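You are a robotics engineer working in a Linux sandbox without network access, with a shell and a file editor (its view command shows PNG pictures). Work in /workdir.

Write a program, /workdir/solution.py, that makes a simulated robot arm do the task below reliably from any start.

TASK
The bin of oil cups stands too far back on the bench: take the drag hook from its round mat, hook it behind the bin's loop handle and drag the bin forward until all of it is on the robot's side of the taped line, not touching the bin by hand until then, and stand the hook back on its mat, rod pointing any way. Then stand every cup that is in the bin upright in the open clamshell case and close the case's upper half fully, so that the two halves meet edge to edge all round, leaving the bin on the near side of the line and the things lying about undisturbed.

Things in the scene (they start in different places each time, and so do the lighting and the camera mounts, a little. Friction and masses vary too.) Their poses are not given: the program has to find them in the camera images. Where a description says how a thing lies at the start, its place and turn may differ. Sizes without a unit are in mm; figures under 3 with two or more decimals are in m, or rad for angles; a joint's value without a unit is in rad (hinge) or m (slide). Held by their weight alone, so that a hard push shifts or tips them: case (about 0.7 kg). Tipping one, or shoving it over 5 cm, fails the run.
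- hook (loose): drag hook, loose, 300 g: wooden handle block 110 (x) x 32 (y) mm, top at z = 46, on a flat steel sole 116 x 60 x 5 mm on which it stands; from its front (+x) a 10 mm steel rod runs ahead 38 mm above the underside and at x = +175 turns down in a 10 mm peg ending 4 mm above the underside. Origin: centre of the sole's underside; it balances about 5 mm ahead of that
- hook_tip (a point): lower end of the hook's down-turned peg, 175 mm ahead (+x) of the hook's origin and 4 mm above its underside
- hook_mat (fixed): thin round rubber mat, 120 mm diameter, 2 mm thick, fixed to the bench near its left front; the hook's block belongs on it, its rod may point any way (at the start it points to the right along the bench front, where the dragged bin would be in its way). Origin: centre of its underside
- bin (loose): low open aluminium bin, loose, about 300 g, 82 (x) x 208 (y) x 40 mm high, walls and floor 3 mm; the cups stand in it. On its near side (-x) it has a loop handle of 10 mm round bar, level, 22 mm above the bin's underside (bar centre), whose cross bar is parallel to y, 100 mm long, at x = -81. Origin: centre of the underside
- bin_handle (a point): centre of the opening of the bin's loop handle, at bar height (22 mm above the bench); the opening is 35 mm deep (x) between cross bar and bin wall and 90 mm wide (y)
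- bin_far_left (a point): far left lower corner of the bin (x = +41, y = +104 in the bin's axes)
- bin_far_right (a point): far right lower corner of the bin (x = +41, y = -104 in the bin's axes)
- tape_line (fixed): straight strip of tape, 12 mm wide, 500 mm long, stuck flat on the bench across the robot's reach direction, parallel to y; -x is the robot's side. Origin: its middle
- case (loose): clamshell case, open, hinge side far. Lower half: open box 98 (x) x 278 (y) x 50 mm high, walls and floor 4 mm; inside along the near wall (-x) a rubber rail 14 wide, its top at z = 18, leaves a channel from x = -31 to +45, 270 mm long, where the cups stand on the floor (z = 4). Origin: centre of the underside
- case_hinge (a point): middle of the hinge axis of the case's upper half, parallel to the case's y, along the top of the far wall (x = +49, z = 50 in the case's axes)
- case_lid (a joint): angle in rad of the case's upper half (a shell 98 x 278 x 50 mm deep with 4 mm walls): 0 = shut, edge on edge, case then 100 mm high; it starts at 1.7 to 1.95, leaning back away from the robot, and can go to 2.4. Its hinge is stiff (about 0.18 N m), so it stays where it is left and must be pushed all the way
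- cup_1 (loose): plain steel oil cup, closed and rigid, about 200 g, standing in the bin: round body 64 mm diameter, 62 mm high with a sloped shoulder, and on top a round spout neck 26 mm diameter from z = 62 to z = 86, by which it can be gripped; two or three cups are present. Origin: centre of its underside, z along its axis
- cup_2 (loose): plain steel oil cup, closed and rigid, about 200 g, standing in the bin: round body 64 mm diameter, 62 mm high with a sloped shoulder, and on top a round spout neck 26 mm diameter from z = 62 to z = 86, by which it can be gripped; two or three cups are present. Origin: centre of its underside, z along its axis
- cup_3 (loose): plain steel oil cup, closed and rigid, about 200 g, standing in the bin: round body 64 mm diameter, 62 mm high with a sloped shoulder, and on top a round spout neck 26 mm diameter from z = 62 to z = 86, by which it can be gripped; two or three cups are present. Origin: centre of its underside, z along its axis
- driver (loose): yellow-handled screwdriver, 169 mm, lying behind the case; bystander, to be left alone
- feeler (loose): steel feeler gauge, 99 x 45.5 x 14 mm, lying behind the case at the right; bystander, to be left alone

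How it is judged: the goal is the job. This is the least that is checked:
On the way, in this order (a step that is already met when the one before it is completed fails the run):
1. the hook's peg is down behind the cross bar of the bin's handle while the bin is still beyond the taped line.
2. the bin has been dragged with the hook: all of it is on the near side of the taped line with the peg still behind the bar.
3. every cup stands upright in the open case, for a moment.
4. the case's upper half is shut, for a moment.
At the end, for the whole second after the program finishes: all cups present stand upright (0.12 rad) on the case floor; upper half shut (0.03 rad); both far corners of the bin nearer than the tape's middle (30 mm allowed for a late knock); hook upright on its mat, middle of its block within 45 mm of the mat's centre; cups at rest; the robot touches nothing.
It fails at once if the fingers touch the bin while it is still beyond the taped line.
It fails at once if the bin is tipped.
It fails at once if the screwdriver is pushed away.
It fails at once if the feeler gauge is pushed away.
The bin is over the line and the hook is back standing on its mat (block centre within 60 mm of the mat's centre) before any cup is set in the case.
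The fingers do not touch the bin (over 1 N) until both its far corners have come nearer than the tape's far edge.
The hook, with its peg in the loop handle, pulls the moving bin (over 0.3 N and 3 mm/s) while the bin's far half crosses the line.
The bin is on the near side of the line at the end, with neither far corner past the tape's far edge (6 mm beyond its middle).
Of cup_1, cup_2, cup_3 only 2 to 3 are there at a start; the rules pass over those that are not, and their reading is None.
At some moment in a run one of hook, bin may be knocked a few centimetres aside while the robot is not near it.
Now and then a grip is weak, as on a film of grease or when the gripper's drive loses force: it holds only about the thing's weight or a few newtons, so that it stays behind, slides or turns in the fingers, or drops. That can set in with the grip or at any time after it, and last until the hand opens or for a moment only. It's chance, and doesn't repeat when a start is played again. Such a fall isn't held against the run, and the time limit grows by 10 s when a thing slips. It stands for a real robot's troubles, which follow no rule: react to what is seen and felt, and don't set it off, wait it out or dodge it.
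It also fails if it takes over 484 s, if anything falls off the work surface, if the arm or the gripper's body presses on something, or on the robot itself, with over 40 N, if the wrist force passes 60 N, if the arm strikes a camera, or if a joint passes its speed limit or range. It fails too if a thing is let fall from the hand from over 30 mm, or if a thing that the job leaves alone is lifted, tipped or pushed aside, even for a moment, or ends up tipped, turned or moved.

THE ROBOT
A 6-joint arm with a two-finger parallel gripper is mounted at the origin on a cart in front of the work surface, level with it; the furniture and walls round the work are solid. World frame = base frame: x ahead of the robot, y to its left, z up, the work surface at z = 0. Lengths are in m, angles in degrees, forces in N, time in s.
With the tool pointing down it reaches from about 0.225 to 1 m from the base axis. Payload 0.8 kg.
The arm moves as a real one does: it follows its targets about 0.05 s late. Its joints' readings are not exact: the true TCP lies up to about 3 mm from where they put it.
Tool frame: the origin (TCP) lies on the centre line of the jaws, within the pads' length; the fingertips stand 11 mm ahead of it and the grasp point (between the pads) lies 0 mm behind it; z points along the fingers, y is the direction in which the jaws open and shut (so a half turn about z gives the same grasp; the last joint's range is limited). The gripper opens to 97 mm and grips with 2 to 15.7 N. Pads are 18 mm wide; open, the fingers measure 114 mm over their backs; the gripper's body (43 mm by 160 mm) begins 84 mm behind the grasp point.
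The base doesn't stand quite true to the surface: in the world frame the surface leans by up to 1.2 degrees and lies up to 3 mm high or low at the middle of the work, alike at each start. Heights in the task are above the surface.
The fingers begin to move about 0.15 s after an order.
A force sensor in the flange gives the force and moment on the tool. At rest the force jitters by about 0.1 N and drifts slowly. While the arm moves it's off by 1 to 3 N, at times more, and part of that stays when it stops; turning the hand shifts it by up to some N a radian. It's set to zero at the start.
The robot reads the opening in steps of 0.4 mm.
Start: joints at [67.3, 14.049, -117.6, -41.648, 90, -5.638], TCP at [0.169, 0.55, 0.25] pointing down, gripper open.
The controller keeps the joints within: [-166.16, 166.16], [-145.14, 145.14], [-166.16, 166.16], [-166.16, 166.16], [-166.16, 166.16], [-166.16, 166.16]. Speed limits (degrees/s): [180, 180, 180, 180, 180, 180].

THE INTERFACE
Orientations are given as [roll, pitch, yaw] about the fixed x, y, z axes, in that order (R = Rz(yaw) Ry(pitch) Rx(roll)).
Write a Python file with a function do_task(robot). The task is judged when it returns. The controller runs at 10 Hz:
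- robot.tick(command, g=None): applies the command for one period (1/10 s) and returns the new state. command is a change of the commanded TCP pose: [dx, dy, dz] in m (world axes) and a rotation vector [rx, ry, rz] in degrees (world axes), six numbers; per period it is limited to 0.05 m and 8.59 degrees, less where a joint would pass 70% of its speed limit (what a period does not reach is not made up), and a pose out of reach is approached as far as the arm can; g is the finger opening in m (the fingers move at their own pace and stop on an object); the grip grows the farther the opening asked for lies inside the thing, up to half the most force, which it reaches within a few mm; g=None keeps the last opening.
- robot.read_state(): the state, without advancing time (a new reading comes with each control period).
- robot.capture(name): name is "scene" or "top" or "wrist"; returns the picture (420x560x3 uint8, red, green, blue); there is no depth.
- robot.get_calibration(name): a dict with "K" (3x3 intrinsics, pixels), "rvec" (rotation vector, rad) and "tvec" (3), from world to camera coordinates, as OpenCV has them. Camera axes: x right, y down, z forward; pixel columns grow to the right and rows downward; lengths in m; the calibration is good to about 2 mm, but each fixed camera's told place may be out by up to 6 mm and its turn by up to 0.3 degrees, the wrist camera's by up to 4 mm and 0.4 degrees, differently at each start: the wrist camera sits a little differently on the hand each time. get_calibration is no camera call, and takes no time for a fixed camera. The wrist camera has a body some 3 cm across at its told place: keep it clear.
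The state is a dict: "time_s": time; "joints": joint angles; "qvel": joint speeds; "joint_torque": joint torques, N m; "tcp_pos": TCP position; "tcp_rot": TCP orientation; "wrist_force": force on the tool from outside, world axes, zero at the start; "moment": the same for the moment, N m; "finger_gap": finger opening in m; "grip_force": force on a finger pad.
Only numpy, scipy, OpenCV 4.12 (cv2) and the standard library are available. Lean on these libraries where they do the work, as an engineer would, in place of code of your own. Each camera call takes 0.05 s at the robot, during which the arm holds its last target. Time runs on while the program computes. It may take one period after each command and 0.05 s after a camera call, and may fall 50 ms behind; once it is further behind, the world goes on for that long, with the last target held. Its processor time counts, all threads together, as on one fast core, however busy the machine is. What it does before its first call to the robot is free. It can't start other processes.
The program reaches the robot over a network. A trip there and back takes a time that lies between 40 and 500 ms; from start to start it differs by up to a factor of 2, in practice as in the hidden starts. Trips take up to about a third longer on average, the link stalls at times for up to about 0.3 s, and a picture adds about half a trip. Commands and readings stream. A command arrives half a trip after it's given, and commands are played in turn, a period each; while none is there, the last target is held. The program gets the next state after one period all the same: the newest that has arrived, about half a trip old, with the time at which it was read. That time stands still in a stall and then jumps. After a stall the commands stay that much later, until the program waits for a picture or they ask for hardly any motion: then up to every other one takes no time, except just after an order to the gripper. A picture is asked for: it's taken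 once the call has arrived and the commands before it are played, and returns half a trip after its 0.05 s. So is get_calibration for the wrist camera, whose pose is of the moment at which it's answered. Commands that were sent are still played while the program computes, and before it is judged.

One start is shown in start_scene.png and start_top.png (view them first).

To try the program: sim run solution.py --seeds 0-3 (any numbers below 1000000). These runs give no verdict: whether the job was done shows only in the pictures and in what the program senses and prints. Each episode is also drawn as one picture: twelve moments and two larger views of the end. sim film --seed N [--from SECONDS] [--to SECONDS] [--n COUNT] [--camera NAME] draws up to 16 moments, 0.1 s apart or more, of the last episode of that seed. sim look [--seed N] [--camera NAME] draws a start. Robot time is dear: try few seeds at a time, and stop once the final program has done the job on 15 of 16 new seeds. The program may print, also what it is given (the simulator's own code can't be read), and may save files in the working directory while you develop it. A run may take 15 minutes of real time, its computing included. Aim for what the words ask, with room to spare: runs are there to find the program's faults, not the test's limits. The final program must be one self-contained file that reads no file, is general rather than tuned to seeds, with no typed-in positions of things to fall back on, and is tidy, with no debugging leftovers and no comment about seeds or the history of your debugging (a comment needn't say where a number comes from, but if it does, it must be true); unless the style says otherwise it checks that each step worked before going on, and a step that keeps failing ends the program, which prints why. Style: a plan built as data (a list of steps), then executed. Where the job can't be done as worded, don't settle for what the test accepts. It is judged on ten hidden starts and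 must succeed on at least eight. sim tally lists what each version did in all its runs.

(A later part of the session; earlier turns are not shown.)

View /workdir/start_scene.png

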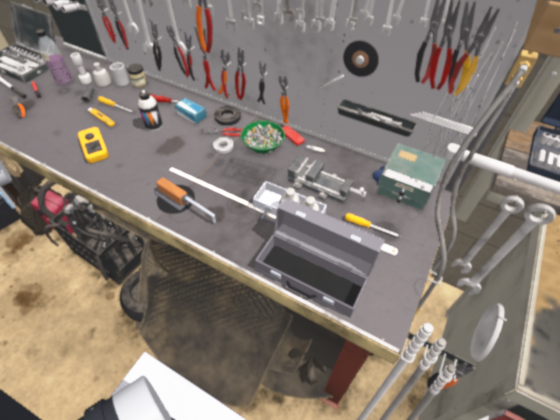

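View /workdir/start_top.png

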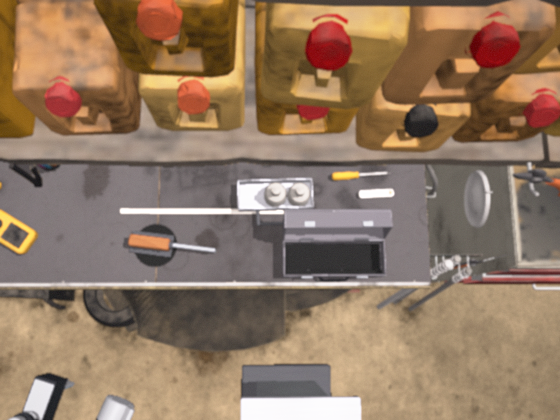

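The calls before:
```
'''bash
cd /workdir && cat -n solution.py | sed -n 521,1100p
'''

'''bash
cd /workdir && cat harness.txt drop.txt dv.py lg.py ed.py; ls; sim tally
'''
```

```text
   521	
   522	
   523	class Cameras:
   524	    """Takes pictures, and keeps the cameras' poses as corrected from what they show."""
   525	
   526	    def __init__(self, arm):
   527	        self.arm, self.robot = arm, arm.robot
   528	        self.told = {name: self.calibration(name) for name in ("top", "scene", "wrist")}
   529	        self.fixed_poses = {name: self.told[name][1] for name in ("top", "scene")}
   530	        self.mount = np.linalg.inv(matrix(arm.measured())) @ self.told["wrist"][1]
   531	
   532	    def calibration(self, name):
   533	        told = self.robot.get_calibration(name)
   534	        T = np.eye(4)
   535	        T[:3, :3], T[:3, 3] = Rotation.from_rotvec(told["rvec"]).as_matrix(), told["tvec"]
   536	        return np.array(told["K"], float), np.linalg.inv(T)
   537	
   538	    def in_hand(self):
   539	        """A wrist picture with the tool's frame as its world."""
   540	        return View(self.robot.capture("wrist"), self.told["wrist"][0], self.mount)
   541	
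   542	    def wrist(self):
   543	        self.arm.settle()
   544	        view = self.in_hand()
   545	        self.arm.wait(1)
   546	        inner = self.arm.state["finger_gap"] / 2 - 0.001
   547	        for side in (-1, 1):
   548	            finger = itertools.product((-0.011, 0.011), (side * inner, side * (inner + 0.011)), (-0.084, 0.012))
   549	            view.hide(np.array(list(finger)))
   550	        view.camera = matrix(self.arm.measured()) @ self.mount
   551	        return view
   552	
   553	    def fixed(self, name):
   554	        return View(self.robot.capture(name), self.told[name][0], self.fixed_poses[name])
   555	
   556	    def both_fixed(self):
   557	        return [self.fixed(name) for name in self.fixed_poses]
   558	
   559	    def calibrate_wrist(self):
   560	        """Shift the wrist camera so that the finger pads are seen where they are."""
   561	        model = pad_model(self.arm.state["finger_gap"])
   562	        pads = find("finger pads", model, [self.in_hand()], pose_of(), leeway(0.007, 0.007, 0.007), 0.001)
   563	        self.mount = np.linalg.inv(matrix(pads)) @ self.mount
   564	
   565	    def calibrate_fixed(self, name, view, members):
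   566	        """Shift a fixed camera, and its view, to agree with things measured from the wrist."""
   567	        seen, _ = fit(group_model(members), [view], pose_of(), leeway(0.02, 0.02), 0.002)
   568	        self.fixed_poses[name] = view.camera = view.relative_to(seen).camera
   569	
   570	
   571	# ------------------------------------------------------------------ the job
   572	
   573	class Job:
   574	    """What is known about the bench, and the actions that the plan is made of."""
   575	
   576	    def __init__(self, robot):
   577	        self.arm = Arm(robot)
   578	        self.cameras = Cameras(self.arm)
   579	        self.first_views = None
   580	        self.edge = self.tape = self.mat = self.hook = self.bin = self.case = None
   581	        self.bin_cups, self.case_cups, self.cup_count = [], [], 0
   582	        self.holding = None             # None, "hook" or "cup"
   583	        self.hook_in_hand = None        # the hook's pose in the tool's frame
   584	        self.hooked = False
   585	        self.last_cup_place = None      # where the hand was when it last let go of a cup, or lost it
   586	        self.lid_shut = False
   587	
   588	    # ---- what is known
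   589	
   590	    def bench_z(self, y):
   591	        """Height of the leaning bench, from the heights at which the case and the bin stand."""
   592	        slope = np.clip((self.bin[2] - self.case[2]) / (self.bin[1] - self.case[1]), -0.021, 0.021)
   593	        return self.bin[2] + slope * (y - self.bin[1])
   594	
   595	    def bin_margin(self):
   596	        return self.tape[0] - TAPE_HALF_WIDTH - to_world(self.bin, BIN_FAR_CORNERS)[:, 0].max()
   597	
   598	    def bin_is_over(self):
   599	        return self.bin_margin() > LEAST_MARGIN
   600	
   601	    def cameras_are_aligned(self):
   602	        return self.first_views is None
   603	
   604	    def hook_is_home(self):
   605	        return self.holding != "hook" and apart(self.hook, self.mat) < 0.03
   606	
   607	    def hook_work_is_done(self):
   608	        return self.bin_is_over() and self.hook_is_home()
   609	
   610	    def cups_are_moved(self):
   611	        return len(self.case_cups) >= self.cup_count and not self.bin_cups
   612	
   613	    def no_cup_is_missing(self):
   614	        return len(self.case_cups) + len(self.bin_cups) >= self.cup_count
   615	
   616	    def lid_is_shut(self):
   617	        return self.lid_shut
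   618	
   619	    # ---- looking
   620	
   621	    def survey(self):
   622	        """Find everything roughly, anywhere on the part of the bench that the arm reaches."""
   623	        self.cameras.calibrate_wrist()
   624	        views = self.first_views = self.cameras.both_fixed()
   625	        middle = pose_of((0.62, 0.1, 0.0))
   626	        self.mat = find("mat", mat_model, views, middle, leeway(0.2, 0.45), 0.008, 0.8)
   627	        self.bin = find("bin", bin_model, views, middle, leeway(0.2, 0.45, yaw=15), 0.008, 0.8)
   628	        self.case = find("case", case_model, views, middle, leeway(0.2, 0.45, yaw=15), 0.008, 0.7)
   629	        self.hook = find("hook", hook_model, views, self.mat, leeway(0.1, 0.1, yaw=180), 0.008)
   630	        between = pose_of((self.mat[:3] + self.bin[:3]) / 2 + (0.03, 0, 0))
   631	        self.tape = find("tape", tape_model, views, between, leeway(0.09, 0.2), 0.004, 0.8)
   632	        nearer = self.mat - leeway(0.15)    # the bench's edge carries a bright strip, much like the tape
   633	        self.edge = find("bench's edge", tape_model, views, nearer, leeway(0.09), 0.004, 0.8)
   634	
   635	    def look_from(self, thing, offset, yaw, height):
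   636	        """A wrist picture with the TCP at an offset in the thing's frame."""
   637	        self.arm.step_to(self.arm.pose, FULLY_OPEN)
   638	        self.arm.travel(self.arm.reachable(to_world(thing, offset), thing[5] + yaw), height)
   639	        return self.cameras.wrist()
   640	
   641	    def measure_case(self):
   642	        """The case's pose and the cups that stand in it."""
   643	        views = [self.look_from(self.case, (0.0, y, 0.205), 90, 0.2) for y in (0.03, -0.03)]
   644	        rough, _ = fit(case_model, views, self.case, leeway(0.02, 0.02, yaw=3), 0.002, 0.002)
   645	        self.case = find("case", case_model, views, rough, leeway(0.003, 0.003, 0.012, yaw=1), 0.002, 0.8)
   646	        self.case_cups = find_cups(cup_in_case_model, views, self.case, (CHANNEL_X, 0, CASE_FLOOR), 0.09, 1.2)
   647	
   648	    def measure_bin(self):
   649	        """The bin's pose and the cups that stand in it."""
   650	        for _ in range(3):
   651	            view = self.look_from(self.bin, (-0.08, -0.04, 0.19), 0, 0.19)
   652	            before = self.bin
   653	            self.bin = find("bin", bin_model, [view], before, leeway(0.08, 0.08, yaw=25), 0.006, 0.7)
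   654	            if apart(before, self.bin) < 0.02:
   655	                break
   656	        views = [view, self.look_from(self.bin, (-0.09, 0.06, 0.19), 0, 0.19)]
   657	        rough, _ = fit(bin_rim_model, views, self.bin, leeway(0.024, 0.016, yaw=5), 0.002, 0.002)
   658	        self.bin = find("bin", bin_rim_model, views, rough, leeway(0.003, 0.003, 0.008, yaw=2), 0.002)
   659	        self.bin_cups = find_cups(cup_in_bin_model, views, self.bin, (0, 0, BIN_FLOOR), 0.06, 0.8)
   660	        self.cup_count = max(self.cup_count, len(self.bin_cups))
   661	
   662	    def align_cameras(self):
   663	        """Tie the fixed cameras to the wrist's measurements, then fix the tape and the mat."""
   664	        if self.cup_count < 2:
   665	            raise Trouble("fewer than two cups seen in the bin")
   666	        views, self.first_views = self.first_views, None
   667	        for name, view in zip(self.cameras.fixed_poses, views):
   668	            self.cameras.calibrate_fixed(name, view, [(case_model, self.case), (bin_model, self.bin)])
   669	        self.tape[2], self.mat[2] = self.bench_z(self.tape[1]), self.bench_z(self.mat[1])
   670	        self.tape = find("tape", tape_model, views, self.tape, leeway(0.015, 0.02), 0.002, 0.8)
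   671	        self.mat = find("mat", mat_model, views, self.mat, leeway(0.015, 0.015), 0.002, 0.8)
   672	
   673	    def loaded_bin_model(self):
   674	        return group_model([(bin_model, pose_of())] + [(cup_model, cup) for cup in self.bin_cups])
   675	
   676	    def track_bin(self, view, expected, anywhere=False):
   677	        """The bin's pose in a fixed camera's view, near where it is expected or further afield."""
   678	        model, guesses = self.loaded_bin_model(), [expected]
   679	        if anywhere:
   680	            guesses.append(fit(bin_model, [view], expected, leeway(0.09, 0.09, yaw=25), 0.008, 0.008)[0])
   681	        pose, score = max((fit(model, [view], guess, leeway(0.022, 0.016, yaw=8), 0.002) for guess in guesses),
   682	                          key=lambda f: f[1])
   683	        if score < 1.0:
   684	            raise Trouble(f"cannot make out the bin (score {score:.2f})")
   685	        return pose
   686	
   687	    def track_hook(self, views):
   688	        """The hook's pose in whichever fixed camera shows it better; the arm may hide it from one."""
   689	        near = pose_of((*self.hook[:2], self.mat[2]), yaw=self.hook[5])
   690	        anywhere = pose_of(((self.mat[0] + self.tape[0]) / 2, (self.mat[1] + self.bin[1]) / 2, self.mat[2]))
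   691	        for guess, span in ((near, leeway(0.08, 0.08, yaw=30)), (anywhere, leeway(0.2, 0.25, yaw=180))):
   692	            hook, score = max((fit(hook_model, [view], guess, span, 0.008) for view in views), key=lambda f: f[1])
   693	            if score > 1.8:
   694	                self.hook = hook
   695	                return
   696	        raise Trouble(f"cannot make out the hook (score {score:.2f})")
   697	
   698	    def check_bench(self):
   699	        """With the hand above the case: the bin is still over the line, the hook on its mat."""
   700	        self.arm.travel(self.arm.reachable(to_world(self.case, (0, -0.03, 0.205)), self.arm.pose[5]), 0.2)
   701	        view = self.cameras.fixed("top")
   702	        self.track_hook([view])
   703	        self.bin = self.track_bin(view, self.bin, anywhere=True)
   704	        if not self.bin_is_over():
   705	            raise Trouble("the bin is not on the near side of the line")
   706	        if not self.hook_is_home():
   707	            raise Trouble("the hook is off its mat")
   708	
   709	    # ---- the hook
   710	
   711	    def measure_hook(self):
   712	        self.track_hook(self.cameras.both_fixed())
   713	        for _ in range(3):
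   714	            view = self.look_from(self.hook, (0.01, 0, 0.15), 0, 0.15)
   715	            before = self.hook
   716	            self.hook = find("hook", hook_model, [view], before, leeway(0.08, 0.08, yaw=30), 0.004, 1.3)
   717	            if apart(before, self.hook) < 0.02:
   718	                break
   719	        if apart(self.hook, self.mat) < 0.06:
   720	            self.mat, _ = fit(mat_model, [view], self.mat, leeway(0.006, 0.006), 0.001)
   721	
   722	    def take_hook(self):
   723	        self.measure_hook()
   724	        self.arm.step_to(self.arm.pose, 0.06)
   725	        grasp = self.arm.reachable(to_world(self.hook, HOOK_GRIP + (0, 0, MAT_THICKNESS)), self.hook[5])
   726	        self.arm.move_exactly(grasp + leeway(z=0.045), 0.15)
   727	        self.arm.move(grasp, 0.06)
   728	        self.arm.grip("hook", HOOK_WIDTH)
   729	        self.holding = "hook"
   730	        self.hook_in_hand = pose_of(HOOK_GRIP * (-1, 1, 1), roll=180)
   731	        self.hook_in_hand, _ = self.see_hook_in_hand(self.cameras.in_hand())
   732	        self.arm.move_to_height(grasp[2] + 0.015, 0.04)
   733	        self.check_hook_in_hand()
   734	
   735	    def see_hook_in_hand(self, view):
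   736	        """Seen from above, a nod of the rod shows as a shift of the collar, so pitch is left out."""
   737	        return fit(hook_model, [view], self.hook_in_hand, leeway(0.01, 0, 0.008, yaw=6), 0.002)
   738	
   739	    def check_hook_in_hand(self):
   740	        self.arm.wait(1)
   741	        view, before = self.cameras.in_hand(), self.hook_in_hand
   742	        self.hook_in_hand, score = self.see_hook_in_hand(view)
   743	        if score < 0.9 or np.linalg.norm((self.hook_in_hand - before)[:3]) > 0.005:
   744	            self.hook_in_hand, _ = fit(hook_model, [view], before, leeway(0.04, 0, 0.03, yaw=6), 0.004)
   745	            slip = np.linalg.norm((self.hook_in_hand - before)[:3])
   746	            raise Slip(f"the hook slipped {slip * 1000:.0f} mm in the fingers")
   747	        if abs(self.hook_in_hand[5]) > 12:
   748	            raise Slip("the hook twisted in the fingers")
   749	
   750	    def peg_in_hand(self):
   751	        """The depth of the grip is known better from the grasp than from the picture."""
   752	        return to_world(np.r_[self.hook_in_hand[:2], HOOK_GRIP[2], self.hook_in_hand[3:]], PEG_TIP)
   753	
   754	    def move_peg(self, point, yaw, speed):
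   755	        """Bring the peg's tip to a point, in a straight line, with the rod turning to yaw."""
   756	        goal, peg = pose_of(roll=180, pitch=ROD_DIP, yaw=yaw), self.peg_in_hand()
   757	        goal[:3] = point - to_world(goal, peg)
   758	        self.arm.move(goal, speed, peg)
   759	
   760	    def peg(self):
   761	        return to_world(self.arm.pose, self.peg_in_hand())
   762	
   763	    def drag_heading(self):
   764	        """The way the bin should go now, in rad from straight towards the robot, positive to the
   765	        left: as straight as the mat, whose edge would catch it, and the case allow."""
   766	        case_end = to_world(self.case, [(-0.049, 0.139, 0), (0.110, 0.139, 0)])
   767	        room = np.clip((self.mat[1] - MAT_RADIUS - case_end[:, 1].max() - 0.208) / 2, 0.004, 0.015)
   768	        corners = to_world(self.bin, np.vstack([BIN_NEAR_CORNERS, BIN_FAR_CORNERS]))
   769	        heading = max(0.0, np.arctan2(case_end[:, 1].max() + room - corners[:, 1].min(), 0.04))
   770	        heading = min(heading, passing_right(corners[0], self.mat, MAT_RADIUS + room))
   771	        hook_room = -passing_right(to_world(self.bin, (PEG_AT_BAR_X, -0.035, 0)) * (1, -1, 1),
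   772	                                   case_end[0] * (1, -1, 1), 0.04)
   773	        return np.clip(heading, max(-0.8, min(hook_room, 0.0)), 0.6)
   774	
   775	    def plan_stride(self, length):
   776	        """The rod's yaw, the place along the bar to pull at, and the bin's pose after the stride.
   777	        A pull whose line misses the centre of friction by arm turns the bin by arm / spread^2
   778	        per metre; that is used to keep it square to the line."""
   779	        heading = self.drag_heading()
< truncated lines 260-306 >
...      self.move_peg(in_loop(after, PEG_AT_BAR_X, peg_y), yaw, 0.06)
   827	            self.check_hook_in_hand()
   828	            self.bin = self.track_bin(self.cameras.fixed("top"), after)
   829	            if to_local(self.bin, self.peg())[0] < PEG_AT_BAR_X - 0.016:
   830	                raise Trouble("the bin did not follow the hook")
   831	        if not self.bin_is_over():
   832	            raise Trouble("the bin is not over the line")
   833	
   834	    def set_hook_down(self):
   835	        above = self.mat[2] + self.hook_in_hand[2] + 0.01
   836	        if self.arm.pose[2] > above:
   837	            self.arm.move_to_height(above, 0.08)
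   838	        self.arm.descend(self.mat[2] + MAT_THICKNESS + HOOK_GRIP[2], 4.0, 0.003)
   839	        self.hook = pose_of((*to_world(self.arm.pose, self.hook_in_hand[:3])[:2], self.mat[2]), yaw=self.arm.pose[5])
   840	        self.let_go(0.055)
   841	
   842	    def slacken(self):
   843	        self.hooked = False
   844	        self.move_peg(self.peg() + rotation(self.bin).apply((0.008, 0, 0)), self.arm.pose[5], 0.05)
   845	
   846	    def stand_hook(self):
   847	        """Lift the hook clear and stand it on its mat, the rod pointing away from the robot."""
   848	        if self.hooked:
   849	            self.slacken()
   850	        height = self.mat[2] + HOOK_GRIP[2] + 0.1
   851	        self.arm.move_to_height(height, 0.12)
   852	        above = pointing_down((0, 0, 0), 0.0)
   853	        above[:3] = self.mat[:3] - to_world(above, self.hook_in_hand[:3])
   854	        above[2] = height
   855	        self.arm.move(above, 0.15)
   856	        self.set_hook_down()
   857	
   858	    def rescue_hook(self):
   859	        """A failing grip may not lift the hook, and its block hangs beyond the bench's edge:
   860	        swing the block round the peg until it is over the bench, and set it down there."""
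   861	        self.slacken()
   862	        spare = self.peg()[0] - self.edge[0] - 0.04
   863	        if spare < 0.0:
   864	            return self.stand_hook()
   865	        self.arm.move_to_height(max(self.arm.pose[2], self.mat[2] + self.hook_in_hand[2] + 0.012), 0.05)
   866	        self.move_peg(self.peg(), -np.degrees(np.arccos(np.clip((spare - 0.02) / PEG_TIP[0], 0.05, 1))), 0.15)
   867	        self.set_hook_down()
   868	
   869	    # ---- the cups
   870	
   871	    def free_slot(self):
   872	        """The case's y for the next cup: far from the bin first, and clear of those in it."""
   873	        taken = np.array([cup[1] for cup in self.case_cups] + [np.inf])
   874	        for y in CASE_SLOTS_Y:
   875	            if np.abs(taken - y).min() > 0.07:
   876	                return y
   877	        room = np.linspace(-0.098, 0.098, 99)
   878	        return room[np.abs(room[:, None] - taken).min(axis=1).argmax()]
   879	
   880	    def take_cup(self):
   881	        if not self.bin_is_over():
   882	            raise Trouble("the bin is not on the near side of the line")
   883	        cup = min(self.bin_cups, key=lambda cup: cup[1])
   884	        self.arm.step_to(self.arm.pose, 0.052)
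   885	        grasp = self.arm.reachable(to_world(self.bin, cup[:3] + (0, 0, CUP_GRIP_Z)), self.bin[5] + 90)
   886	        self.arm.move_exactly(grasp + leeway(z=0.035), 0.15)
   887	        self.arm.move(grasp, 0.05)
   888	        self.arm.grip("cup", NECK_WIDTH)
   889	        self.holding = "cup"
   890	        self.bin_cups = [other for other in self.bin_cups if other is not cup]
   891	        self.arm.move_to_height(grasp[2] + 0.068, 0.06)
   892	
   893	    def search_fallen_cup(self):
   894	        """Look along the bin and the case, starting where the last cup left the hand."""
   895	        standing = [to_world(holder, cup[:3]) for holder, cups in
   896	                    ((self.bin, self.bin_cups), (self.case, self.case_cups)) for cup in cups]
   897	        ends = np.array([to_world(self.case, (0, -0.08, 0)), to_world(self.case, (0, 0.139, 0)),
   898	                         to_world(self.bin, (0, -0.104, 0)), to_world(self.bin, (0, 0.08, 0))])
   899	        ys = np.linspace(ends[0, 1], ends[-1, 1], 6)
   900	        start = self.bin if self.last_cup_place is None else self.last_cup_place
   901	        best, best_score = None, 1.3
   902	        for y in sorted(ys, key=lambda y: abs(y - start[1] + 0.03)):
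   903	            spot = pose_of((np.interp(y, np.sort(ends[:, 1]), ends[:, 0]), y, self.bench_z(y)))
   904	            views = [self.look_from(spot, (dx, dy, 0.205), 0, 0.2) for dx, dy in ((-0.08, -0.05), (-0.02, 0), (-0.08, 0.05))]
   905	            cup, score = find_fallen_cup(views, spot[:3] + (0, 0, 0.05), (0.07, 0.05, 0.025), standing)
   906	            if score > best_score:
   907	                best, best_score = cup, score
   908	            if best_score > 1.5:
   909	                break
   910	        if best is None:
   911	            raise Trouble("a cup is missing from both the bin and the case")
   912	        return best
   913	
   914	    def fallen_cup_grasp(self, cup):
   915	        """The fingers across the neck, from above. Deep in the case the hand is also rolled
   916	        about the neck, so that the gripper's body stays in front of the lid."""
   917	        neck = to_world(cup, (0, 0, CUP_GRIP_Z + 0.001 - CUP_MIDDLE))
   918	        yaw = wrap(cup[5] + 180) if abs(cup[4]) > 8 else 90.0
   919	        if abs(wrap(self.arm.reachable(neck, yaw)[5] - yaw)) > 1:
   920	            yaw += 180
   921	        grasp = self.arm.reachable(neck, yaw)
   922	        x, y, z = to_local(self.case, neck)
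   923	        if abs(x) < 0.05 and abs(y) < 0.165 and z < 0.07:
   924	            axis = rotation(cup).apply((0, 0, 1))
   925	            lean = Rotation.from_rotvec(-22 * axis * (axis @ rotation(self.case).apply((0, 1, 0))), degrees=True)
   926	            turn = (lean * rotation(grasp)).as_euler("xyz", degrees=True)
   927	            grasp[3:] += wrap(turn - grasp[3:])
   928	        tips = to_world(grasp, [(0, side * 0.027, FINGERTIP) for side in (-1, 1)])
   929	        too_low = max(0.0, self.bench_z(neck[1]) + 0.008 - tips[:, 2].min())
   930	        grasp[:3] = to_world(grasp, (0, 0, -too_low))
   931	        return grasp
   932	
   933	    def take_fallen_cup(self):
   934	        """Lift the cup by its neck in a light grip, in which its weight swings it upright."""
   935	        grasp = self.fallen_cup_grasp(self.search_fallen_cup())
   936	        self.arm.step_to(self.arm.pose, 0.04)
   937	        above = np.r_[to_world(grasp, (0, 0, -0.075)), grasp[3:]]
   938	        self.arm.move(np.r_[above[:2], max(above[2], 0.2), above[3:]])
   939	        self.arm.move_exactly(above, 0.1)
   940	        self.arm.move(np.r_[to_world(grasp, (0, 0, -0.008)), grasp[3:]], 0.04)
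   941	        self.arm.descend(grasp[2], 4.0, 0.002)
   942	        self.arm.grip("fallen cup", NECK_WIDTH)
   943	        self.holding = "cup"
   944	        self.arm.ease_grip(3.0)
   945	        self.arm.move_to_height(grasp[2] + 0.08, 0.03)
   946	        self.arm.move(pointing_down((*grasp[:2], max(grasp[2] + 0.09, 0.185)), grasp[5]), 0.05)
   947	        self.arm.wait(10)
   948	        self.arm.step_to(self.arm.pose, 0.0)
   949	
   950	    def place_cup(self):
   951	        """Carry the cup in over the case's end, clear of the lid, and stand it in the channel."""
   952	        slot, yaw = self.free_slot(), self.case[5] + 90
   953	
   954	        def cup_at(x, y, z):
   955	            return self.arm.reachable(to_world(self.case, (x, y, z + CUP_GRIP_Z)), yaw)
   956	
   957	        in_the_way = any(cup[1] > slot for cup in self.case_cups)
   958	        height = max(0.105 if in_the_way else 0.072, to_local(self.case, self.arm.pose[:3])[2] - CUP_GRIP_Z)
   959	        entry = np.clip(to_local(self.case, self.arm.pose[:3])[1], slot, 0.18)
   960	        self.arm.move_to_height(cup_at(0, 0, height)[2])
   961	        self.arm.move(cup_at(0.002, entry, height), 0.12)
   962	        self.arm.move_exactly(cup_at(CHANNEL_X - 0.002, slot, height), 0.12)
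   963	        self.arm.move(cup_at(CHANNEL_X, slot, 0.024), 0.05)
   964	        self.arm.descend(cup_at(0, slot, CASE_FLOOR + 0.001)[2], 3.0, 0.004)
   965	        self.let_go(0.045)
   966	        count = len(self.case_cups)
   967	        self.measure_case()
   968	        if len(self.case_cups) <= count:
   969	            raise Trouble("the cup does not stand in the case")
   970	
   971	    def check_cups(self):
   972	        if not self.cups_are_moved():
   973	            raise Trouble("not all cups stand in the case")
   974	
   975	    # ---- the lid
   976	
   977	    def lid_push_pose(self, angle, reach):
   978	        """The tool's pose when the fingers touch the back of the lid, which stands at angle.
   979	        While the lid leans back they bear on its outer edge, later on its top at reach."""
   980	        lid = pose_of(HINGE, pitch=angle)
   981	        if angle > 90:
   982	            touch = to_world(lid, (-LID_LENGTH, 0, LID_DEPTH)) - (0, 0, LID_LENGTH - reach)
   983	        else:
   984	            touch = to_world(lid, (-reach, 0, LID_DEPTH))
   985	        return pointing_down(to_world(self.case, touch + (PAD_HALF_WIDTH, 0, FINGERTIP)), self.case[5])
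   986	
   987	    def shut_lid(self):
   988	        view = self.look_from(self.case, (0.02, 0, 0.215), 0, 0.21).relative_to(self.case)
   989	        lid, score = fit(lid_model, [view], pose_of(HINGE, pitch=75), leeway(pitch=65), 0.002)
   990	        angle = (lid[4] if score > 0.7 else 115.0) + 8.0
   991	        self.arm.step_to(self.arm.pose, 0.04)
   992	
   993	        def path(s):
   994	            """The fingers creep towards the lid's free edge, so that friction helps to shut it."""
   995	            return self.lid_push_pose(angle + s * (5.0 - angle), 0.074 + 0.012 * s)
   996	
   997	        self.arm.travel(path(0), 0.2)
   998	        self.arm.follow(path, angle / 18.0)
   999	        shut = self.lid_push_pose(0.0, 0.086)
  1000	        self.arm.move(np.r_[shut[:2], self.arm.pose[2:]], 0.02)
  1001	        pressed = self.arm.descend(shut[2] - 0.006, 7.0, 0.002)
  1002	        proud = self.arm.state["tcp_pos"][2] - shut[2]
  1003	        self.arm.move_to_height(0.2)
  1004	        if not pressed or proud > 0.008:
  1005	            raise Trouble(f"the lid did not come down on the case ({proud * 1000:.0f} mm proud)")
  1006	        self.lid_shut = True
  1007	
  1008	    # ---- between steps
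  1009	
  1010	    def let_go(self, opening):
  1011	        if self.holding == "cup":
  1012	            self.last_cup_place = self.arm.pose[:3]
  1013	        self.holding, self.hooked = None, False
  1014	        self.arm.set_fingers(opening)
  1015	        self.arm.move_to_height(max(self.arm.pose[2] + 0.04, 0.13))
  1016	
  1017	    def recover(self, trouble):
  1018	        """After trouble: end with the hand empty, open and up."""
  1019	        if self.holding == "hook" and self.arm.held_width:
  1020	            if self.hooked and isinstance(trouble, Slip):
  1021	                self.rescue_hook()
  1022	            elif not self.hooked and self.arm.pose[2] < self.mat[2] + HOOK_GRIP[2] + 0.025:
  1023	                self.set_hook_down()
  1024	            else:
  1025	                self.stand_hook()
  1026	        else:
  1027	            self.empty_hand()
  1028	
  1029	    def empty_hand(self):
  1030	        """Fingers that have lost their thing may rest on it, so they rise before they open."""
  1031	        self.arm.held_width = None
  1032	        if self.arm.state["finger_gap"] < 0.02:
  1033	            self.arm.move_to_height(self.arm.pose[2] + 0.02)
  1034	        self.let_go(0.055)
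  1035	
  1036	
  1037	# ------------------------------------------------------------------ the plan
  1038	
  1039	@dataclass(frozen=True)
  1040	class Step:
  1041	    name: str
  1042	    action: Callable
  1043	    skip_if: Optional[Callable] = None      # the step is not needed
  1044	    retry_from: Optional[str] = None        # where to go on after trouble, if not at the step itself
  1045	
  1046	
  1047	def cup_steps(n):
  1048	    look = f"look in the bin for cup {n}"
  1049	    return [
  1050	        Step(f"check the bench before cup {n}", Job.check_bench, Job.cups_are_moved, "measure the bin"),
  1051	        Step(look, Job.measure_bin, Job.cups_are_moved),
  1052	        Step(f"pick up fallen cup {n}", Job.take_fallen_cup, Job.no_cup_is_missing, "count the cups in the case"),
  1053	        Step(f"take cup {n}", Job.take_cup, lambda job: job.holding or not job.bin_cups, "count the cups in the case"),
  1054	        Step(f"stand cup {n} in the case", Job.place_cup, lambda job: job.holding != "cup",
  1055	             "count the cups in the case"),
  1056	    ]
  1057	
  1058	
  1059	PLAN = [
  1060	    Step("survey the bench", Job.survey),
  1061	    Step("measure the case", Job.measure_case),
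  1062	    Step("measure the bin", Job.measure_bin),
  1063	    Step("align the fixed cameras", Job.align_cameras, Job.cameras_are_aligned, "measure the bin"),
  1064	    Step("take the hook", Job.take_hook, Job.hook_work_is_done),
  1065	    Step("hook the bin's handle", Job.hook_handle, Job.bin_is_over, "measure the bin"),
  1066	    Step("drag the bin over the line", Job.drag_bin, lambda job: not job.hooked, "measure the bin"),
  1067	    Step("stand the hook on its mat", Job.stand_hook, Job.hook_work_is_done, "take the hook"),
  1068	    Step("count the cups in the case", Job.measure_case, Job.lid_is_shut),
  1069	    *cup_steps(1), *cup_steps(2), *cup_steps(3),
  1070	    Step("check the cups", Job.check_cups, retry_from="count the cups in the case"),
  1071	    Step("shut the lid", Job.shut_lid, Job.lid_is_shut),
  1072	    Step("check the bench", Job.check_bench, retry_from="measure the bin"),
  1073	]
  1074	TRIES_PER_STEP = 4
  1075	
  1076	
  1077	def do_task(robot):
  1078	    job = Job(robot)
  1079	    names = [step.name for step in PLAN]
  1080	    failures = dict.fromkeys(names, 0)
  1081	    index = 0
  1082	    while index < len(PLAN):
  1083	        step = PLAN[index]
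  1084	        index += 1
  1085	        if step.skip_if and step.skip_if(job):
  1086	            continue
  1087	        print(f"{job.arm.state['time_s']:6.1f} s  {step.name}")
  1088	        try:
  1089	            step.action(job)
  1090	        except Trouble as trouble:
  1091	            print(f"{job.arm.state['time_s']:6.1f} s    trouble: {trouble}")
  1092	            failures[step.name] += 1
  1093	            try:
  1094	                job.recover(trouble)
  1095	            except Trouble:
  1096	                job.empty_hand()
  1097	            if failures[step.name] >= TRIES_PER_STEP:
  1098	                print(f"Giving up: '{step.name}' keeps failing: {trouble}")
  1099	                return
  1100	            index = names.index(step.retry_from or step.name)
```

```text

# ---- dev harness
import pickle as _pk, time as _tm, traceback as _tb
_do=do_task; _fit=fit; REC=dict(states=[],fits=[],imgs=[]); _cur=[None]
np.set_printoptions(precision=4,suppress=True,linewidth=170)
_raw=[]
def _id(im): return next(i for i,x in enumerate(_raw) if x is im)
def fit(model,views,guess,span,grain,finest=0.0005):
    t=_tm.process_time(); p,s=_fit(model,views,guess,span,grain,finest)
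    nm=model.__qualname__.split('.')[0]
    if VERB: print('        %s %s %.2f (%.1fs)'%(nm,p,s,_tm.process_time()-t))
    REC['fits'].append((_cur[0].read_state()['time_s'],nm,[(_id(v.image),v.K,v.camera) for v in views],p,s))
    return p,s
class _R:
    def __init__(s,r): s.r=r; s.read_state=r.read_state; s.get_calibration=r.get_calibration
    def tick(s,c,g=None):
        c,g=INJECT(s,c,g); st=s.r.tick(c,g); REC['states'].append(dict(st,cmd=c,g=g)); return st
    def capture(s,n):
        im=s.r.capture(n); _raw.append(im); REC['imgs'].append((n,s.r.read_state()['time_s'])); return im
_J=Job.__init__; JOB=[None]
def _ji(self,r): JOB[0]=self; _J(self,r)
Job.__init__=_ji
VERB=True
_D=Arm.descend
def _d(self,z,f,l):
    r=_D(self,z,f,l); print('        descend goal %.4f at %.4f contact %s F %s'%(z,self.state['tcp_pos'][2],r,self.state['wrist_force'].round(1))); return r
Arm.descend=_d
_P=Job.plan_stride
def _p(self,l):
    r=_P(self,l); print('        stride bin %s peg %s hand %s F %s -> yaw %.0f b %.3f after %s'%(self.bin[[0,1,5]],to_local(self.bin,self.peg())[:2],self.hook_in_hand[[0,2,5]],self.arm.state['wrist_force'].round(1),r[0],r[1],r[2][[0,1,5]])); return r
Job.plan_stride=_p
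def INJECT(s,c,g): return c,g
def do_task(robot):
    _cur[0]=robot
    try: _do(_R(robot))
    except Exception: print(_tb.format_exc())
    j=JOB[0]
    try: print('END margin %.3f hook-mat %.3f bin %s case %s cups %s'%(j.bin_margin(),apart(j.hook,j.mat),j.bin[[0,1,2,5]],j.case[[0,1,2,5]],[c[:2] for c in j.case_cups]))
    except Exception: pass
    REC['jpg']=[cv2.imencode('.jpg',x,[cv2.IMWRITE_JPEG_QUALITY,97,cv2.IMWRITE_JPEG_SAMPLING_FACTOR,cv2.IMWRITE_JPEG_SAMPLING_FACTOR_444])[1] for x in _raw]
    f='d/r_%d.pkl'%int(_tm.time()*1e3); _pk.dump(REC,open(f,'wb')); print(f)

_n=[0]; _rng=np.random.default_rng()
def INJECT(s,c,g):
    j=JOB[0]
    if j is not None and j.holding=='cup' and _n[0]==0:
        if not hasattr(s,'y'): s.y=_rng.uniform(0.0,1.0)
        y0=to_local(j.case,j.bin[:3])[1]-0.07
        p=to_local(j.case,j.arm.pose[:3])
        if p[2]>.14 and p[1]<y0+(0.07-y0)*s.y:
            _n[0]=1; print('INJECT drop at',p,to_local(j.bin,j.arm.pose[:3])); return c,0.034
    elif _n[0] in (1,2,3,4): _n[0]+=1; return c,(0.0 if _n[0]==5 else g)
    return c,g
_E=Arm.ease_grip
def _e(self,f): _E(self,f); print('        eased',self.state['finger_gap'],self.state['grip_force'])
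Arm.ease_grip=_e
import pickle,glob,time,sys,numpy as np,cv2
import solution as S
from solution import *
np.set_printoptions(precision=4,suppress=True,linewidth=160)
def load(k=-1):
    R=pickle.load(open(k if isinstance(k,str) else sorted(glob.glob('d/r_*'))[k],'rb'))
    I=R['I']=[cv2.imdecode(j,1) for j in R['jpg']]
    R['fits']=[(t,n,[(I[v[0]],*v[1:]) for v in vs],p,s) for t,n,vs,p,s in R['fits']]
    return R
def mk(t): return View(*t[:3])
def draw(v,items,k=1.3,txt=''):
    im=cv2.resize(v.image[...,::-1],None,fx=k,fy=k,interpolation=cv2.INTER_CUBIC)
    for m,p in items:
        for e,_ in m(v.eye(p)):
            for q in v.project(to_world(p,e[:,:3])):
                if abs(q).max()<2000: cv2.circle(im,tuple((q*k+(k-1)/2).round().astype(int)),1,(0,0,255),-1)
    cv2.putText(im,txt,(5,18),0,.6,(0,255,255),2)
    return im
def tile(ims,n,f='m.png'):
    ims=ims+[ims[0]*0]*(-len(ims)%n); cv2.imwrite(f,np.vstack([np.hstack(ims[i:i+n]) for i in range(0,len(ims),n)]))
def show(R,names,t0=0,t1=999,n=3,k=1.3,mx=12):
    G={}
    for t,nm,vs,p,s in R['fits']:
        if nm.split('_')[0] in names and t0<=t<=t1:
            for v in vs: G.setdefault((v[0].tobytes(),v[2].tobytes()),[mk(v),[],'%.1f'%t]); g=G[(v[0].tobytes(),v[2].tobytes())]; g[1].append((getattr(S,nm),p)); g[2]+=' %.2f'%s
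    tile([draw(v,it,k,tx) for v,it,tx in list(G.values())[:mx]],n)
from dv import *
R=load(sys.argv[1] if '/' in sys.argv[1] else int(sys.argv[1]));t0,t1=map(float,sys.argv[2:4]);k=int(sys.argv[4]) if len(sys.argv)>4 else 1
for s in [s for s in R['states'] if t0<=s['time_s']<=t1][::k]: print('%.2f'%s['time_s'],(s['tcp_pos']*1e3).round(1),s['wrist_force'].round(1),'%.1f %.1f'%(s['finger_gap']*1e3,s['grip_force']),(np.array(s['cmd'][:3])*1e3).round(1),s['g'])
def edit(pairs,f='solution.py'):
    s=open(f).read()
    for p in pairs:
        if len(p)==2:
            assert s.count(p[0])==1,(s.count(p[0]),p[0]); s=s.replace(*p)
        else:
            assert s.count(p[0])==1,(s.count(p[0]),p[0]); a=s.index(p[0]); b=s.index(p[1],a+1) if p[1] else len(s); s=s[:a]+p[2]+s[b:]
    open(f,'w').write(s)
a.txt
d
dbg.py
drop.txt
dv.py
ed.py
harness.txt
lg.py
lib0.py
m.png
m2.png
o.txt
p0.py
p1.py
p2.py
pics
solution.py
start_scene.png
start_top.png
t1.py
t10.py
t11.py
t12.py
t13.py
t2.py
t3.py
t4.py
t5.py
t6.py
t7.py
t8.py
t9.py
u.py
v.py
version 1, p0.py: 2 runs, on seeds 0-1; peak wrist force 0 N, highest fall 0 mm, largest shift of a thing to be left alone 10 mm
version 2, p1.py: 1 runs, on seeds 0; peak wrist force 2 N, highest fall 0 mm, largest shift of a thing to be left alone 10 mm
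version 3, p0.py: 12 runs, on seeds 0-11; peak wrist force 0 N, highest fall 0 mm, largest shift of a thing to be left alone 10 mm
version 4, dbg.py: 1 runs, on seeds 0; peak wrist force 1 N, highest fall 0 mm, largest shift of a thing to be left alone 10 mm
version 5, p2.py: 6 runs, on seeds 0-5; peak wrist force 2 N, highest fall 0 mm, largest shift of a thing to be left alone 10 mm
version 6, dbg.py: 1 runs, on seeds 0; peak wrist force 26 N, highest fall 0 mm, largest shift of a thing to be left alone 10 mm
version 7, dbg.py: 1 runs, on seeds 7; peak wrist force 38 N, highest fall 0 mm, largest shift of a thing to be left alone 10 mm
version 8, dbg.py: 4 runs, on seeds 6-9; peak wrist force 15 N, highest fall 779 mm, largest shift of a thing to be left alone 10 mm
version 9, dbg.py: 2 runs, on seeds 6-7; peak wrist force 16 N, highest fall 0 mm, largest shift of a thing to be left alone 10 mm
version 10, dbg.py: 8 runs, on seeds 10-17; peak wrist force 16 N, highest fall 0 mm, largest shift of a thing to be left alone 10 mm
version 11, dbg.py: 4 runs, on seeds 1-4; peak wrist force 8 N, highest fall 54 mm, largest shift of a thing to be left alone 10 mm
version 12, dbg.py: 4 runs, on seeds 1-4; peak wrist force 14 N, highest fall 53 mm, largest shift of a thing to be left alone 10 mm
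The program as it stands hasn't run.
```

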